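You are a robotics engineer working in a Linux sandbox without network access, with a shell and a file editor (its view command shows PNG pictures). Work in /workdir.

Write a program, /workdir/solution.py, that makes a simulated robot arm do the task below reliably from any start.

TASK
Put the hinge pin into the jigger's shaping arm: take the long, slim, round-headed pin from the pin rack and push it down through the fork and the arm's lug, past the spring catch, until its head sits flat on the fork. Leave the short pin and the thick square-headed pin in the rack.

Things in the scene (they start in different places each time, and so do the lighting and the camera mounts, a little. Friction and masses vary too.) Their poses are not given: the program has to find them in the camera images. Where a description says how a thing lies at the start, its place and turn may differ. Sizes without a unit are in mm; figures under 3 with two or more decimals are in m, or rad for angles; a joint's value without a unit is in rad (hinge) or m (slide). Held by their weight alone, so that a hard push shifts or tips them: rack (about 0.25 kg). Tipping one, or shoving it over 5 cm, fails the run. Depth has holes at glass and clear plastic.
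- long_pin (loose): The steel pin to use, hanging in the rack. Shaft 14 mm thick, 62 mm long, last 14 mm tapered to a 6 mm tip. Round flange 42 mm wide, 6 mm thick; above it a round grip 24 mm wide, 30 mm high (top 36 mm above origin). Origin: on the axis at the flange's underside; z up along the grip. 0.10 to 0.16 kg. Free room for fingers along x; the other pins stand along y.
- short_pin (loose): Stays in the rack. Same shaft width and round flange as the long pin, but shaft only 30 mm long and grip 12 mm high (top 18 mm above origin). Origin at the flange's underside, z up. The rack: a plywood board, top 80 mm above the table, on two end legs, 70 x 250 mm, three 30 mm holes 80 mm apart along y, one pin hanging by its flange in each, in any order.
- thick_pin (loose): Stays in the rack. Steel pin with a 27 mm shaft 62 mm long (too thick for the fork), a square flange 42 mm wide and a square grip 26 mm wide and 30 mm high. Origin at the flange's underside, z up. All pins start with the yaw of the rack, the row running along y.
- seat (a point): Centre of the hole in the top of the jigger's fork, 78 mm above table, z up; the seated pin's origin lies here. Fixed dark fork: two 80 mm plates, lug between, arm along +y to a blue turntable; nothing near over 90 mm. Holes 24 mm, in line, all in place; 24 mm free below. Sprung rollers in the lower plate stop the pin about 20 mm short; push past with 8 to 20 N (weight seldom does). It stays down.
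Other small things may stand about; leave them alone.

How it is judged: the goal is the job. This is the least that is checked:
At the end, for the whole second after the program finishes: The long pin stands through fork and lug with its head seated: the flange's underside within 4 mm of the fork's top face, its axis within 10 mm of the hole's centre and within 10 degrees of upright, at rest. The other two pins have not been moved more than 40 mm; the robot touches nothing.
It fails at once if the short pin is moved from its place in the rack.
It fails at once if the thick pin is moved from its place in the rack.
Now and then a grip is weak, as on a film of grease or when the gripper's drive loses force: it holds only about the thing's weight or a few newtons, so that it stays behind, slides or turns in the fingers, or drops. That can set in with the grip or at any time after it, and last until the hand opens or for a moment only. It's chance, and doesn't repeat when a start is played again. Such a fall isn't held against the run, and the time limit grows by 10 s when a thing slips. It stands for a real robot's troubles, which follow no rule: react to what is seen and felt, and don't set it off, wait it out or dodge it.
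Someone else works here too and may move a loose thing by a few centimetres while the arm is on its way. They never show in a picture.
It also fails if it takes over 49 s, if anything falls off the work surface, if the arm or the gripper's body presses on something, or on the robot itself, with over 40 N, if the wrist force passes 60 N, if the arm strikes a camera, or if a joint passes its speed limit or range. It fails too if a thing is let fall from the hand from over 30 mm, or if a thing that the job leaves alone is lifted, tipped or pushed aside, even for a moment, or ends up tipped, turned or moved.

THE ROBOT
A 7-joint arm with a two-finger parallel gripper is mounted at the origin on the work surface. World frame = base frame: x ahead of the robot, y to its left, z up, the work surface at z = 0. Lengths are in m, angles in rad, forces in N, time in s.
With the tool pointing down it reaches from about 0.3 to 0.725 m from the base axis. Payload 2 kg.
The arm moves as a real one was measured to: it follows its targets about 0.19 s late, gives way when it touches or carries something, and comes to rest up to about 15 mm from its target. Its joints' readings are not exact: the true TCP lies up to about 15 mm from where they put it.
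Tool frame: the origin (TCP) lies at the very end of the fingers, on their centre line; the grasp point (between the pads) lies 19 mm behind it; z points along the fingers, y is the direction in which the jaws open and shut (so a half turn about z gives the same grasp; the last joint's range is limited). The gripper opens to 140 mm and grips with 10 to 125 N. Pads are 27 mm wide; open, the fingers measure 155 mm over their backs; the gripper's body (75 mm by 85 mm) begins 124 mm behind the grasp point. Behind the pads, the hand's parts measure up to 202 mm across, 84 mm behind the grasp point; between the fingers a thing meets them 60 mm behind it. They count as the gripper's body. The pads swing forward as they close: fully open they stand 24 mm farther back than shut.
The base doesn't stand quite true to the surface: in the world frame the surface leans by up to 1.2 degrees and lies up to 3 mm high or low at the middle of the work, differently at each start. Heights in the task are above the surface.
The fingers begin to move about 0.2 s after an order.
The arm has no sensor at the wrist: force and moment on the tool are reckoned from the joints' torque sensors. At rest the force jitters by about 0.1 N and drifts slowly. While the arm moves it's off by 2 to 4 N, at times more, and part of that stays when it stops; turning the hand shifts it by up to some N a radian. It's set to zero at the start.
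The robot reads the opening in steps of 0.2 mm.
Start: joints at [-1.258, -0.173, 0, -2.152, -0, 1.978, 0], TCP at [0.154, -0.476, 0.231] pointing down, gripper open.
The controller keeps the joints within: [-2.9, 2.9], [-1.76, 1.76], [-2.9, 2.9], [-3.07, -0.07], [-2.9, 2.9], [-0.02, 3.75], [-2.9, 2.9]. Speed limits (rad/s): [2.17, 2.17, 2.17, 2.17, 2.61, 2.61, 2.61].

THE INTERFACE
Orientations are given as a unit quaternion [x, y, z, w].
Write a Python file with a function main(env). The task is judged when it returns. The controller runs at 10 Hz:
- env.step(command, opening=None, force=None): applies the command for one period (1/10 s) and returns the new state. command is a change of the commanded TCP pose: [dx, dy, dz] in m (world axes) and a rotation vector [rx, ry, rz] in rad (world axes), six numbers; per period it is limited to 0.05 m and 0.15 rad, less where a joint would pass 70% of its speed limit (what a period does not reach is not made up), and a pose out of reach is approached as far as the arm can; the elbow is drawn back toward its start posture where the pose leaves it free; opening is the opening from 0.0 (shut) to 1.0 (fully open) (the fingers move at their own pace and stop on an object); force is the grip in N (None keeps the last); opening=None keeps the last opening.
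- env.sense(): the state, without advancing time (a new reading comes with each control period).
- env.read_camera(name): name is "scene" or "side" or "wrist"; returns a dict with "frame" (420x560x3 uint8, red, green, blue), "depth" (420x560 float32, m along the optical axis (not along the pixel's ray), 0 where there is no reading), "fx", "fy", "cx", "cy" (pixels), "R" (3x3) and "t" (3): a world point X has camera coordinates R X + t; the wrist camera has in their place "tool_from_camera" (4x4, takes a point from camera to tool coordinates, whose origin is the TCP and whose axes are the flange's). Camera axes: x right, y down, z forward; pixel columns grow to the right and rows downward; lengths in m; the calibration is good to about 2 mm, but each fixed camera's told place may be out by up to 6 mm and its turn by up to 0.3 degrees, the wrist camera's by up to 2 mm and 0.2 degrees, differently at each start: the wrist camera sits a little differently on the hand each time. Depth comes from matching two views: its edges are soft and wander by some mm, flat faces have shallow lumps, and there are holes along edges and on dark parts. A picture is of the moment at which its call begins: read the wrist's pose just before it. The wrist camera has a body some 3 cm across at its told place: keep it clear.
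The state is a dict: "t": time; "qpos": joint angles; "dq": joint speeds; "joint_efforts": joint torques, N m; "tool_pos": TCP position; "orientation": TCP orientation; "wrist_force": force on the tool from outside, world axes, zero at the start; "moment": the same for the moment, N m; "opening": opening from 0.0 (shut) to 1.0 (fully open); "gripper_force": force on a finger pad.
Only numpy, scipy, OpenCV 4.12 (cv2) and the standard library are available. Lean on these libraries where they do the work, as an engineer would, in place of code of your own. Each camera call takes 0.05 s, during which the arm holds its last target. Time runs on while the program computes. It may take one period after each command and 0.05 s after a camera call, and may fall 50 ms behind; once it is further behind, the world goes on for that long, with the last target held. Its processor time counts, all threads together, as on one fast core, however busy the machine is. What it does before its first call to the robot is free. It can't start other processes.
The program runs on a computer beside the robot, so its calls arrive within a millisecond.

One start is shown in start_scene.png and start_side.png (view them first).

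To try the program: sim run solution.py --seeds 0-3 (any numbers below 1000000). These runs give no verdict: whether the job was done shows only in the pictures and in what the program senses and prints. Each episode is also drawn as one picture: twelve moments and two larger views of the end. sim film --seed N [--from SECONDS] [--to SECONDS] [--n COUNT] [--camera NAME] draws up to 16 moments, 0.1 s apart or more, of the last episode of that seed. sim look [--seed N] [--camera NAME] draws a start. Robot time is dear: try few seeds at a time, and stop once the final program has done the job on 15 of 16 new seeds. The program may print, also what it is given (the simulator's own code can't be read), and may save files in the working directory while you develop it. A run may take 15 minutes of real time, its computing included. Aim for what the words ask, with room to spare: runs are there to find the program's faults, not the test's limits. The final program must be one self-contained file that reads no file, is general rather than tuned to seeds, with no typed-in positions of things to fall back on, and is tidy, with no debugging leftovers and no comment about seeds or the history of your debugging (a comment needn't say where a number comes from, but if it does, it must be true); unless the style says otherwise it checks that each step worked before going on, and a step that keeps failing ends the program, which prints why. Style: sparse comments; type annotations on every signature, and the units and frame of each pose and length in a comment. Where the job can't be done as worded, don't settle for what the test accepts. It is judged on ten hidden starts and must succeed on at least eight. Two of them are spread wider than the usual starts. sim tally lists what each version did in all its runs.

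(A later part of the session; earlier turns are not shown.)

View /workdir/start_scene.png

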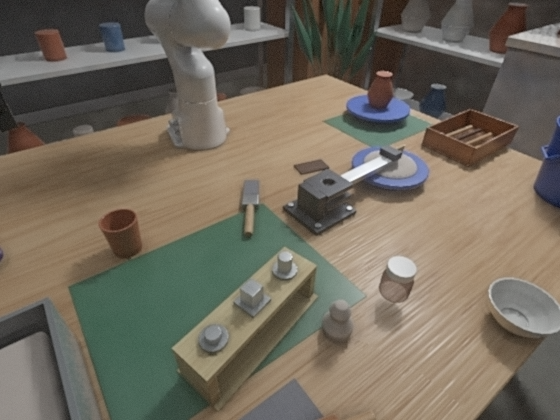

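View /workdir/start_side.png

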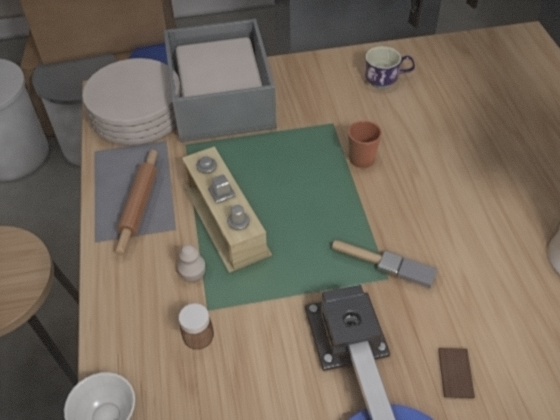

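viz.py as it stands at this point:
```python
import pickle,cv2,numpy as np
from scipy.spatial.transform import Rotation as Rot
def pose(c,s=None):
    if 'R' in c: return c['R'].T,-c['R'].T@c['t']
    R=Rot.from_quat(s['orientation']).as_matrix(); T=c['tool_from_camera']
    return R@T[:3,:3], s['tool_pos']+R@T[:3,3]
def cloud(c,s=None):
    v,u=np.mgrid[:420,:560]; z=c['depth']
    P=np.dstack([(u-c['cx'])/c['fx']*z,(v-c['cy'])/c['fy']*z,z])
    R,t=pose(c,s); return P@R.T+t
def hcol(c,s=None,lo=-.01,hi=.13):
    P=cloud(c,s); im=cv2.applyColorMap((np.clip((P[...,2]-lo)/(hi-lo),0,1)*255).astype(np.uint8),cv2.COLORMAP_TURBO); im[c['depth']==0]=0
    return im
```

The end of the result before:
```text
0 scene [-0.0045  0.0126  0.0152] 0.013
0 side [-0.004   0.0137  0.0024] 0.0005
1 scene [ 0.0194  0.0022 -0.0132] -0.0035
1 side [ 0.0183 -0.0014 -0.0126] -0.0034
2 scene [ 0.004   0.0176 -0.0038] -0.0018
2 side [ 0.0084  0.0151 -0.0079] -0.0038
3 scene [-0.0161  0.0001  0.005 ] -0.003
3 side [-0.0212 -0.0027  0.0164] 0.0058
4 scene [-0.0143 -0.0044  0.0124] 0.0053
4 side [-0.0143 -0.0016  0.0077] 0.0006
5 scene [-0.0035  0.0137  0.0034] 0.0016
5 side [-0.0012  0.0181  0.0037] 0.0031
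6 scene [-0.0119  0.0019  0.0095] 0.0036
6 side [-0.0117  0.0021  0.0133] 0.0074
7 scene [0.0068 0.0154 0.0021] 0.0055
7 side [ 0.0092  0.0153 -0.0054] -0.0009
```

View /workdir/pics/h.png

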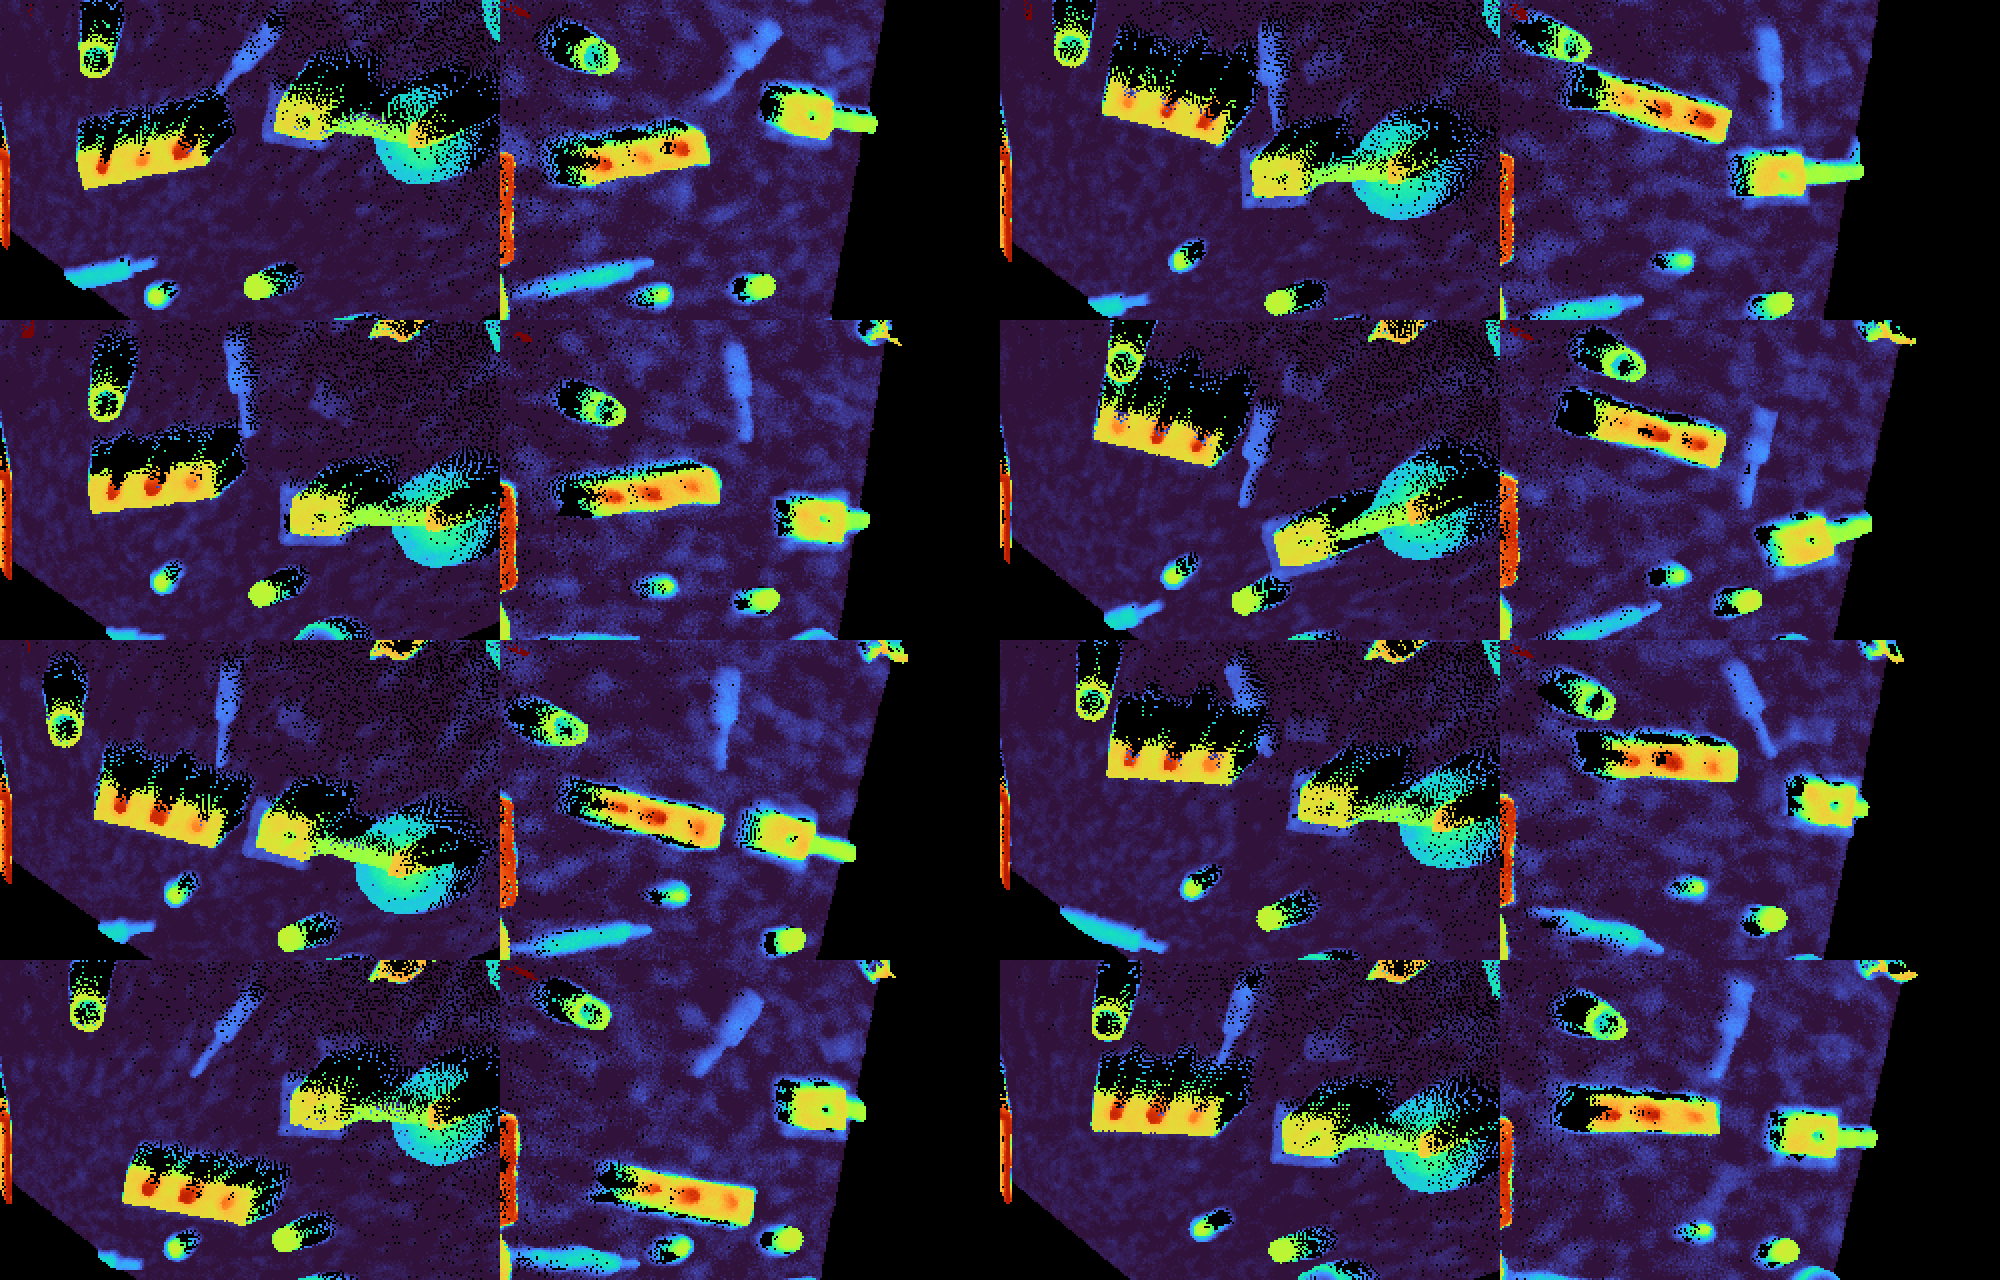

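```bash
cd /workdir; cat > base.py <<'E'
import cv2, numpy as np, pickle, os
from scipy.spatial.transform import Rotation as Rot
from viz import cloud, pose
def plane(P):
    m=(P[:,0]>.25)&(P[:,0]<.8)&(abs(P[:,1])<.45)&(abs(P[:,2])<.035); Q=P[m][::15]
    A=np.c_[Q[:,:2],np.ones(len(Q))]; k=np.ones(len(Q),bool)
    for tol in (.01,.006,.004,.004):
        c=np.linalg.lstsq(A[k],Q[k,2],rcond=None)[0]; k=abs(A@c-Q[:,2])<tol
    return c
CELL=.005; O=np.array([.15,-.55]); SH=(150,220)
def hmap(cams):
    H=np.full(SH,-1.,np.float32); cs=[]
    for c in cams:
        P=cloud(c)[c['depth']>0]; pl=plane(P); cs.append(pl)
        h=P[:,2]-P[:,:2]@pl[:2]-pl[2]
        ij=np.floor((P[:,:2]-O)/CELL).astype(int); ok=(ij>=0).all(1)&(ij<SH).all(1)&(h<.16)
        np.maximum.at(H,tuple(ij[ok].T),h[ok])
    return H,np.mean(cs,0)
def match(M,parts,yaws,n):
    g=np.arange(-n,n+1)*CELL; X,Y=np.meshgrid(g,g,indexing='ij'); best=(-9,)
    for a in yaws:
        x=X*np.cos(a)+Y*np.sin(a); y=-X*np.sin(a)+Y*np.cos(a); S=0
        for m,f in zip(M,parts):
            K=f(x,y).astype(np.float32); S=S+cv2.filter2D(m,-1,K/K.sum(),borderType=cv2.BORDER_CONSTANT)
        i=np.unravel_index(S.argmax(),S.shape)
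        if S[i]>best[0]: best=(S[i],O+(np.array(i)+.5)*CELL,a)
    return best
def coarse(cams):
    H,pl=hmap(cams); f=lambda m:m.astype(np.float32)
    box=lambda x,y,a,b:(abs(x)<a)&(abs(y)<b)
    rack=match([f((H>.068)&(H<.125)),-f(H>.068)],[lambda x,y:box(x,y,.035,.125),lambda x,y:box(x,y,.06,.15)&~box(x,y,.04,.13)],np.radians(np.arange(-90,90,5)),33)
    X,Y=np.meshgrid(O[0]+(np.arange(SH[0])+.5)*CELL-rack[1][0],O[1]+(np.arange(SH[1])+.5)*CELL-rack[1][1],indexing='ij'); a=rack[2]
    H=np.where(box(X*np.cos(a)+Y*np.sin(a),-X*np.sin(a)+Y*np.cos(a),.045,.135),0,H)
    fork=match([f((H>.068)&(H<.09)),-f(H>.068),.5*f((H>.045)&(H<.075))],[lambda x,y:box(x,y+.008,.04,.048),lambda x,y:box(x,y+.008,.065,.073)&~box(x,y+.008,.045,.053),lambda x,y:box(x,y-.09,.012,.04)],np.radians(np.arange(-90,91,6)),28)
    return rack,fork,pl
if __name__=='__main__':
    import time
    for i in range(8):
        d=pickle.load(open(f'data/start{i}.pkl','rb')); t=time.process_time(); r=coarse([d['scene'],d['side']]); print(r[:2],time.process_time()-t)
E
python3 base.py
cat > ex1.py <<'E'
import sys; sys.path.insert(0,'/workdir')
from base import *
def down(yaw): return Rot.from_euler('z',yaw)*Rot.from_euler('x',np.pi)
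def main(env):
    log=[]; shots=[]
    s=env.sense(); st={'p':s['tool_pos'].copy(),'R':Rot.from_quat(s['orientation'])}
    def step(p,R,**k):
        s=env.step(np.r_[p-st['p'],(R*st['R'].inv()).as_rotvec()],**k); st['p']=p.copy(); st['R']=R
        log.append((s,p.copy(),R.as_quat())); return s
    def move(p,R,v=.25,hold=10,**k):
        p=np.array(p);p0,R0=st['p'].copy(),st['R']; rv=(R*R0.inv()).as_rotvec()
        n=int(np.ceil(max(np.linalg.norm(p-p0)/v,np.linalg.norm(rv)/.7,.3)*15))
        for i in range(1,n+1):
            u=i/n; u=u*u*(3-2*u); step(p0+u*(p-p0),Rot.from_rotvec(u*rv)*R0,**k)
        for i in range(hold): s=step(p,R)
        print(round(s['t'],1),'err',np.round((s['tool_pos']-p)*1e3,1),np.round(np.degrees((Rot.from_quat(s['orientation'])*R.inv()).as_rotvec()),2),'F',np.round(s['wrist_force'],1),np.round(s['qpos'],2))
    def shot(n):
        s=env.sense(); shots.append((n,s,env.read_camera('wrist')))
    rack,fork,pl=coarse([env.read_camera('scene'),env.read_camera('side')]); print(rack,fork,pl)
    R=down(rack[2]-np.pi/2)
    move([*rack[1],.22],R,opening=.5); shot('rack')
    move([*fork[1],.22],R); shot('fork')
    move([*fork[1],.165],R); shot('fork')
    move([*fork[1],.11],R); shot('fork')
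    move([*fork[1],.2],R)
    move([*rack[1],.2],R)
    move([*rack[1],.15],R); shot('rack')
    move(np.array([*rack[1],.15])+R.apply([-.06,0,0]),R); shot('rack')
    for d in ([.002,0,0],[.002,0,0],[0,.002,0],[0,.002,0],[0,0,.002],[0,0,.002]):
        move(st['p']+d,R,hold=5)
    for o in (.3,.17,0):
        for i in range(10): s=step(st['p'],R,opening=o)
        shot('o')
    i=0
    while os.path.exists(f'/workdir/data/ex{i}.pkl'): i+=1
    pickle.dump((log,shots),open(f'/workdir/data/ex{i}.pkl','wb'))
E
sim run ex1.py --seeds 0-1
```

```text
((np.float32(0.98041344), array([ 0.5175, -0.2125]), np.float64(0.17453292519943295)), (np.float32(1.4257654), array([0.4325, 0.1175]), np.float64(-0.10471975511965978))) 0.4430622390000001
((np.float32(0.94147223), array([ 0.4225, -0.1675]), np.float64(-0.2617993877991494)), (np.float32(1.4382869), array([0.5525, 0.0675]), np.float64(0.10471975511965978))) 0.35673049999999984
((np.float32(0.8953381), array([ 0.5375, -0.1925]), np.float64(0.08726646259971647)), (np.float32(1.3359408), array([0.5925, 0.1475]), np.float64(-0.10471975511965978))) 0.35053406
((np.float32(0.9369609), array([ 0.4325, -0.1825]), np.float64(-0.2617993877991494)), (np.float32(1.3701289), array([0.6425, 0.1225]), np.float64(0.3141592653589793))) 0.34235353999999996
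((np.float32(0.909673), array([ 0.5525, -0.1825]), np.float64(-0.2617993877991494)), (np.float32(1.4060847), array([0.5925, 0.0825]), np.float64(-0.20943951023931956))) 0.3527665499999997
((np.float32(0.94867545), array([ 0.4425, -0.1525]), np.float64(-0.08726646259971647)), (np.float32(1.3480874), array([0.5325, 0.1625]), np.float64(-0.10471975511965978))) 0.35587716999999985
((np.float32(0.9626925), array([ 0.6725, -0.1225]), np.float64(-0.17453292519943295)), (np.float32(1.3670142), array([0.4975, 0.1475]), np.float64(-0.10471975511965978))) 0.3523929699999999
((np.float32(0.9088478), array([ 0.5075, -0.1875]), np.float64(-0.08726646259971647)), (np.float32(1.4020813), array([0.5525, 0.1325]), np.float64(-0.10471975511965978))) 0.3531707599999998
seed 0: ran (28.65 s, 0.3 s of it while the program computed)
  peaks (forces smoothed over 0.04 s; joint_speed as a share of its limit): {'wrist_N': 1.65, 'joint_speed': 0.23}
  printed:
    (np.float32(0.98041344), array([ 0.5175, -0.2125]), np.float64(0.17453292519943295)) (np.float32(1.4257654), array([0.4325, 0.1175]), np.float64(-0.10471975511965978)) [-0.00461176  0.01326362  0.00900363]
    4.1 err [-1.9  3.7 -0.6] [ 0.56 -0.52  0.63] F [-1.9  0.7 -0.6] [-0.65 -0.    0.26 -1.99  0.01  1.99  0.99]
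    7.2 err [0.9 2.2 0.7] [0.71 0.74 0.59] F [-0.7  1.3 -1.4] [-0.03 -0.32  0.27 -2.31  0.11  1.99  1.56]
    8.8 err [-2.8  0.9  0.3] [0.58 0.96 0.51] F [0.1 0.5 0.1] [ 0.09 -0.27  0.17 -2.42  0.07  2.14  1.6 ]
    10.3 err [-3.1  0.6 -0.8] [0.56 1.01 0.47] F [-0.6 -1.7  0.2] [ 0.15 -0.19  0.11 -2.49  0.04  2.29  1.62]
    12.0 err [ 6.1  3.3 -0.5] [ 0.96 -0.81  0.56] F [-1.4  0.3 -2.4] [ 0.2  -0.31  0.06 -2.37  0.04  2.08  1.62]
    15.1 err [ 1.2 -3.7 -1.8] [-1.37 -0.73 -0.22] F [-0.6 -0.6 -1.2] [-0.19  0.01 -0.19 -2.03 -0.02  2.06  1.02]
    16.6 err [-3.1 -2.2 -1. ] [-0.69  1.17 -0.26] F [-1.2  1.5 -0.8] [-0.27  0.08 -0.12 -2.07 -0.01  2.13  1.02]
    18.1 err [ 1.2 -2.1 -1.2] [-0.23  1.12  1.08] F [-0.6 -1.5 -2.2] [-0.26  0.01 -0.03 -2.16 -0.01  2.15  1.09]
    19.2 err [-0.6 -2.5 -1.1] [-0.25  1.06  1.04] F [-0.5 -1.9 -2.2] [-0.26  0.01 -0.03 -2.16 -0.01  2.15  1.09]
    20.2 err [-2.  -2.1 -1. ] [-0.27  0.99  1.08] F [-0.  -0.8 -1.2] [-0.27  0.01 -0.03 -2.16 -0.01  2.15  1.09]
    21.2 err [-1.5 -2.3 -1. ] [-0.27  0.99  1.08] F [ 0.2 -0.3 -1. ] [-0.27  0.01 -0.02 -2.16 -0.01  2.15  1.1 ]
    22.2 err [-0.9 -2.5 -1. ] [-0.27  0.99  1.08] F [ 0.7  0.8 -1.3] [-0.27  0.01 -0.02 -2.16 -0.01  2.15  1.1 ]
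    23.2 err [-0.9 -2.5 -3. ] [-0.27  0.99  1.08] F [ 0.7  0.8 -1.4] [-0.27  0.01 -0.02 -2.16 -0.01  2.15  1.1 ]
    24.2 err [-0.4 -2.6 -3.5] [-0.31  0.83  1.08] F [ 0.3 -0.2 -2.2] [-0.27  0.01 -0.02 -2.16 -0.01  2.15  1.1 ]
seed 1: ran (28.87 s, 0.32 s of it while the program computed)
  peaks (forces smoothed over 0.04 s; joint_speed as a share of its limit): {'wrist_N': 1.69, 'joint_speed': 0.3}
  printed:
    (np.float32(0.9369609), array([ 0.4325, -0.1825]), np.float64(-0.2617993877991494)) (np.float32(1.3701289), array([0.6425, 0.1225]), np.float64(0.3141592653589793)) [-0.0187232  -0.00126273  0.01075137]
    3.9 err [-5.8  4.6 -0.2] [0.72 0.2  0.59] F [-1.   2.1 -1. ] [-0.72 -0.29  0.3  -2.28  0.1   2.    1.34]
    7.3 err [ 2.8 -3.3 -2.7] [-0.31 -1.1   0.41] F [-0.8  0.2  0.1] [-0.02  0.31  0.24 -1.6  -0.09  1.91  2.06]
    8.8 err [-1.3 -4.6 -3.3] [-0.9   0.67 -0.23] F [-1.5  0.7  1.5] [ 0.07  0.35  0.13 -1.66 -0.07  1.99  2.06]
    10.4 err [-1.9 -4.6 -2.4] [-0.89  0.65 -0.38] F [-1.4  0.8  1.3] [ 0.12  0.4   0.08 -1.73 -0.05  2.11  2.06]
    12.0 err [ 5.5 -3.7  0.2] [-0.65 -1.24 -0.46] F [-0.2 -1.3 -0.4] [ 0.15  0.31  0.05 -1.62 -0.03  1.95  2.05]
    15.3 err [ 1.3  0.8 -0.6] [ 0.34  1.09 -0.59] F [-1.2  0.4 -1.4] [-0.23 -0.22 -0.15 -2.28 -0.04  2.04  1.48]
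    16.8 err [-3.3 -1.2 -0.1] [-0.48  1.09 -0.29] F [-2.7 -0.6  1.3] [-0.3  -0.18 -0.1  -2.38 -0.04  2.18  1.47]
    18.4 err [ 0.1 -3.2 -0.5] [-0.57  1.1   1.24] F [-1.2  1.  -0.2] [-0.27 -0.18  0.   -2.38 -0.02  2.18  1.55]
    19.4 err [-1.8 -3.2 -0.4] [-0.57  1.1   1.21] F [-1.   0.6 -0.4] [-0.27 -0.18  0.   -2.38 -0.02  2.18  1.55]
    20.4 err [-3.7 -3.2 -0.4] [-0.58  1.07  1.18] F [-1.2  0.3 -0.6] [-0.27 -0.18  0.   -2.38 -0.02  2.18  1.55]
    21.4 err [-3.7 -5.1 -0.4] [-0.55  1.06  1.09] F [-1.2 -0.4 -0.3] [-0.27 -0.18  0.   -2.38 -0.02  2.18  1.55]
    22.4 err [-3.4 -6.4 -0.4] [-0.53  1.06  1.02] F [-1.3 -0.6 -0.4] [-0.27 -0.18  0.   -2.38 -0.02  2.18  1.56]
    23.4 err [-3.4 -6.2 -2.4] [-0.53  1.05  1.03] F [-1.1 -0.2 -0.1] [-0.27 -0.18  0.   -2.38 -0.02  2.18  1.56]
    24.4 err [-3.3 -6.1 -4.2] [-0.54  1.03  1.03] F [-1.3 -0.  -0.1] [-0.27 -0.18  0.   -2.38 -0.02  2.18  1.56]
seed 0 drawn, picture: /workdir/pics/film_10_0.png
seed 1 drawn, picture: /workdir/pics/film_10_1.png
2 run
```

```bash
cd /workdir; python3 -c "
from viz import *
for e in (0,1):
    log,shots=pickle.load(open(f'data/ex{e}.pkl','rb'))
    ims=[c['frame'][...,::-1] for n,s,c in shots]
    hs=[hcol(c,s,.04,.13) for n,s,c in shots]
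    cv2.imwrite(f'pics/e{e}.png',np.vstack([np.hstack(ims[:3]),np.hstack(hs[:3]),np.hstack(ims[3:6]),np.hstack(hs[3:6])]))
cv2.imwrite('pics/e2.png',np.vstack([np.hstack(ims[6:9]),np.hstack([hcol(c,s,.1,.25) for n,s,c in shots[6:9]])]))
for s,p,q in log[:45]+log[-32:]: print(round(s['t'],2),np.round(p*1e3,1),np.round((s['tool_pos']-p)*1e3,1),np.round(s['wrist_force'],1),round(s['opening'],3),round(s['gripper_force'],1))
"
```

View /workdir/pics/e0.png

View /workdir/pics/e1.png

View /workdir/pics/e2.png

```text
0.5 [ 155.6 -475.1  232. ] [-1.5 -1.1  0.1] [-0.1 -0.4 -0. ] 1.0 0.0
0.6 [ 159.8 -472.1  231.8] [-5.4 -4.   0.2] [-0.1 -0.6 -0.4] 1.0 0.0
0.7 [ 166.6 -467.1  231.6] [-10.6  -8.4   0.4] [-0.9 -0.4 -0.9] 0.84 0.0
0.8 [ 175.7 -460.5  231.3] [-15.7 -13.7   0.7] [-1.1  1.  -0.9] 0.662 0.0
0.9 [ 186.9 -452.4  230.9] [-19.8 -18.9   0.6] [-0.7  0.3 -0.9] 0.505 0.0
1.0 [ 200.  -442.9  230.5] [-23.  -23.1   0.1] [-0.6  0.4 -1.2] 0.501 0.0
1.1 [ 214.8 -432.2  230. ] [-25.8 -26.2  -0.3] [-1.  -0.3 -1.2] 0.501 0.0
1.2 [ 231.  -420.4  229.5] [-28.3 -28.4  -0.3] [ 0.1  0.8 -1.3] 0.501 0.0
1.3 [ 248.4 -407.8  228.9] [-30.1 -29.9   0. ] [-2.1 -0.1  0.3] 0.501 0.0
1.4 [ 266.8 -394.5  228.3] [-31.7 -30.8   0.4] [-0.8  2.3 -2. ] 0.501 0.0
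1.5 [ 285.9 -380.5  227.7] [-33.  -31.3   0.8] [-0.9  1.6 -1.1] 0.501 0.0
1.6 [ 305.7 -366.2  227. ] [-34.2 -31.3   1.1] [-0.1  1.7 -1.8] 0.501 0.0
1.7 [ 325.7 -351.7  226.3] [-35.1 -31.1   1.3] [-2.3 -0.5 -0.7] 0.501 0.0
1.8 [ 345.9 -337.   225.7] [-36.1 -30.3   1.5] [-0.1 -1.1 -0.9] 0.501 0.0
1.9 [ 366.  -322.5  225. ] [-37.9 -28.5   1.5] [ 0.1 -0.7 -1.2] 0.501 0.0
2.0 [ 385.7 -308.1  224.4] [-40.  -26.3   1.7] [-1.2  1.1 -2.7] 0.501 0.0
2.1 [ 404.9 -294.2  223.7] [-41.9 -24.3   1.9] [-1.6  0.3 -2.1] 0.501 0.0
2.2 [ 423.3 -280.9  223.1] [-42.7 -22.6   2.2] [-1.6  1.9 -0.8] 0.501 0.0
2.3 [ 440.7 -268.2  222.5] [-42.  -20.8   2.6] [-1.4  2.  -1. ] 0.501 0.0
2.4 [ 456.9 -256.5  222. ] [-40.1 -18.7   2.7] [-0.8  1.1 -2. ] 0.501 0.0
2.5 [ 471.6 -245.8  221.5] [-37.5 -16.1   2.7] [ 0.2 -0.1 -2.8] 0.501 0.0
2.6 [ 484.7 -236.3  221.1] [-34.  -13.1   2.5] [ 0.2  0.4 -1.9] 0.501 0.0
2.7 [ 495.9 -228.1  220.7] [-29.9  -9.8   2.2] [-0.9 -0.1 -2.1] 0.501 0.0
2.8 [ 505.  -221.5  220.4] [-25.7  -7.2   1.9] [-0.1 -0.2 -1.1] 0.501 0.0
2.9 [ 511.8 -216.6  220.2] [-21.1  -4.6   1.4] [ 0.8  0.5 -0.8] 0.501 0.0
3.0 [ 516.  -213.6  220. ] [-15.8  -1.6   0.8] [ 0.5  1.  -1.7] 0.501 0.0
3.1 [ 517.5 -212.5  220. ] [-9.8  2.1  0.2] [ 1.4  0.8 -1.4] 0.501 0.0
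3.2 [ 517.5 -212.5  220. ] [-4.9  4.9 -0.4] [ 0.2 -0.2 -1.1] 0.501 0.0
3.3 [ 517.5 -212.5  220. ] [-2.6  5.5 -0.7] [-0.2  0.2 -0.4] 0.501 0.0
3.4 [ 517.5 -212.5  220. ] [-2.   4.7 -0.9] [-1.  -0.1 -0. ] 0.501 0.0
3.5 [ 517.5 -212.5  220. ] [-2.   3.9 -0.8] [-1.8  0.8  0.2] 0.501 0.0
3.6 [ 517.5 -212.5  220. ] [-2.1  3.4 -0.7] [-1.9  0.9 -0.3] 0.501 0.0
3.7 [ 517.5 -212.5  220. ] [-2.   3.4 -0.6] [-1.8  0.8 -0.6] 0.501 0.0
3.8 [ 517.5 -212.5  220. ] [-2.   3.6 -0.6] [-1.7  0.7 -0.7] 0.501 0.0
3.9 [ 517.5 -212.5  220. ] [-1.9  3.6 -0.6] [-1.7  0.5 -0.6] 0.501 0.0
4.0 [ 517.5 -212.5  220. ] [-1.9  3.7 -0.6] [-1.9  0.7 -0.6] 0.501 0.0
4.1 [ 517.5 -212.5  220. ] [-1.9  3.7 -0.6] [-1.9  0.7 -0.6] 0.501 0.0
4.25 [ 516.9 -210.3  220. ] [-1.4  1.6 -0.6] [-1.6  0.6 -0.4] 0.501 0.0
4.35 [ 515.3 -204.1  220. ] [ 0.4 -4.2 -0.6] [-2.1 -0.  -1.7] 0.501 0.0
4.45 [ 512.8 -194.2  220. ] [  3.8 -12.1  -0.6] [-1.2 -0.5 -1.8] 0.501 0.0
4.55 [ 509.4 -181.1  220. ] [  9.  -20.3  -0.7] [-0.6 -0.7 -0. ] 0.501 0.0
4.65 [ 505.3 -165.3  220. ] [ 14.3 -27.4  -1.7] [-0.9 -1.3 -1.3] 0.501 0.0
4.75 [ 500.6 -147.1  220. ] [ 17.7 -33.4  -3. ] [ 0.3 -1.3 -1.9] 0.501 0.0
4.85 [ 495.5 -126.9  220. ] [ 19.4 -38.6  -3.5] [ 0.1 -1.2 -1.4] 0.501 0.0
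4.95 [ 489.9 -105.3  220. ] [ 20.2 -42.8  -3.2] [-0.2 -0.3 -2.3] 0.501 0.0
24.1 [ 511.1 -149.4  154. ] [-0.4 -2.6 -3.5] [ 0.2 -0.1 -2.2] 0.501 0.0
24.2 [ 511.1 -149.4  154. ] [-0.4 -2.6 -3.5] [ 0.3 -0.2 -2.2] 0.501 0.0
24.3 [ 511.1 -149.4  154. ] [-0.4 -2.6 -3.5] [ 0.3 -0.2 -2.2] 0.501 0.0
24.4 [ 511.1 -149.4  154. ] [-0.4 -2.6 -3.5] [ 0.3 -0.3 -2.1] 0.501 0.0
24.5 [ 511.1 -149.4  154. ] [-0.4 -2.6 -3.5] [ 0.2 -0.2 -2.2] 0.341 0.0
24.6 [ 511.1 -149.4  154. ] [-0.4 -2.6 -3.5] [ 0.2 -0.  -2. ] 0.3 0.0
24.7 [ 511.1 -149.4  154. ] [-0.4 -2.6 -3.5] [-0. -0. -2.] 0.3 0.0
24.8 [ 511.1 -149.4  154. ] [-0.4 -2.6 -3.5] [-0.   0.1 -1.9] 0.3 0.0
24.9 [ 511.1 -149.4  154. ] [-0.4 -2.6 -3.5] [-0.1 -0.  -1.9] 0.3 0.0
25.0 [ 511.1 -149.4  154. ] [-0.4 -2.6 -3.5] [-0.1 -0.  -2. ] 0.3 0.0
25.1 [ 511.1 -149.4  154. ] [-0.4 -2.6 -3.5] [-0.1 -0.1 -2. ] 0.3 0.0
25.2 [ 511.1 -149.4  154. ] [-0.4 -2.6 -3.5] [-0.1 -0.  -2. ] 0.3 0.0
25.35 [ 511.1 -149.4  154. ] [-0.4 -2.6 -3.5] [-0.1 -0.  -2.1] 0.3 0.0
25.45 [ 511.1 -149.4  154. ] [-0.4 -2.6 -3.5] [-0.1 -0.  -2. ] 0.3 0.0
25.55 [ 511.1 -149.4  154. ] [-0.4 -2.6 -3.5] [-0.2 -0.1 -1.9] 0.173 0.0
25.65 [ 511.1 -149.4  154. ] [-0.4 -2.6 -3.5] [-0.1 -0.1 -1.9] 0.17 0.0
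25.75 [ 511.1 -149.4  154. ] [-0.4 -2.6 -3.5] [-0.1 -0.1 -1.8] 0.17 0.0
25.85 [ 511.1 -149.4  154. ] [-0.4 -2.6 -3.5] [-0.1 -0.1 -1.8] 0.17 0.0
25.95 [ 511.1 -149.4  154. ] [-0.4 -2.6 -3.5] [-0.1 -0.1 -1.7] 0.17 0.0
26.05 [ 511.1 -149.4  154. ] [-0.4 -2.6 -3.5] [-0.1 -0.1 -1.6] 0.17 0.0
26.15 [ 511.1 -149.4  154. ] [-0.4 -2.6 -3.5] [-0.1 -0.2 -1.7] 0.17 0.0
26.25 [ 511.1 -149.4  154. ] [-0.4 -2.6 -3.5] [-0.1 -0.1 -1.7] 0.17 0.0
26.4 [ 511.1 -149.4  154. ] [-0.4 -2.6 -3.5] [-0.2 -0.2 -1.7] 0.17 0.0
26.5 [ 511.1 -149.4  154. ] [-0.4 -2.6 -3.5] [-0.2 -0.2 -1.7] 0.17 0.0
26.6 [ 511.1 -149.4  154. ] [-0.4 -2.6 -3.5] [-0.2 -0.3 -1.7] 0.014 0.0
26.7 [ 511.1 -149.4  154. ] [-0.4 -2.6 -3.5] [-0.2 -0.2 -1.8] 0.0 0.0
26.8 [ 511.1 -149.4  154. ] [-0.4 -2.6 -3.5] [-0.1 -0.4 -1.8] 0.0 0.0
26.9 [ 511.1 -149.4  154. ] [-0.4 -2.6 -3.5] [-0.3 -0.5 -1.8] 0.0 0.0
27.0 [ 511.1 -149.4  154. ] [-0.4 -2.6 -3.5] [-0.3 -0.3 -1.8] 0.0 0.0
27.1 [ 511.1 -149.4  154. ] [-0.4 -2.6 -3.5] [-0.2 -0.4 -1.9] 0.0 0.0
27.2 [ 511.1 -149.4  154. ] [-0.4 -2.6 -3.5] [-0.2 -0.4 -1.9] 0.0 0.0
27.3 [ 511.1 -149.4  154. ] [-0.4 -2.6 -3.5] [-0.1 -0.4 -1.9] 0.0 0.0
```

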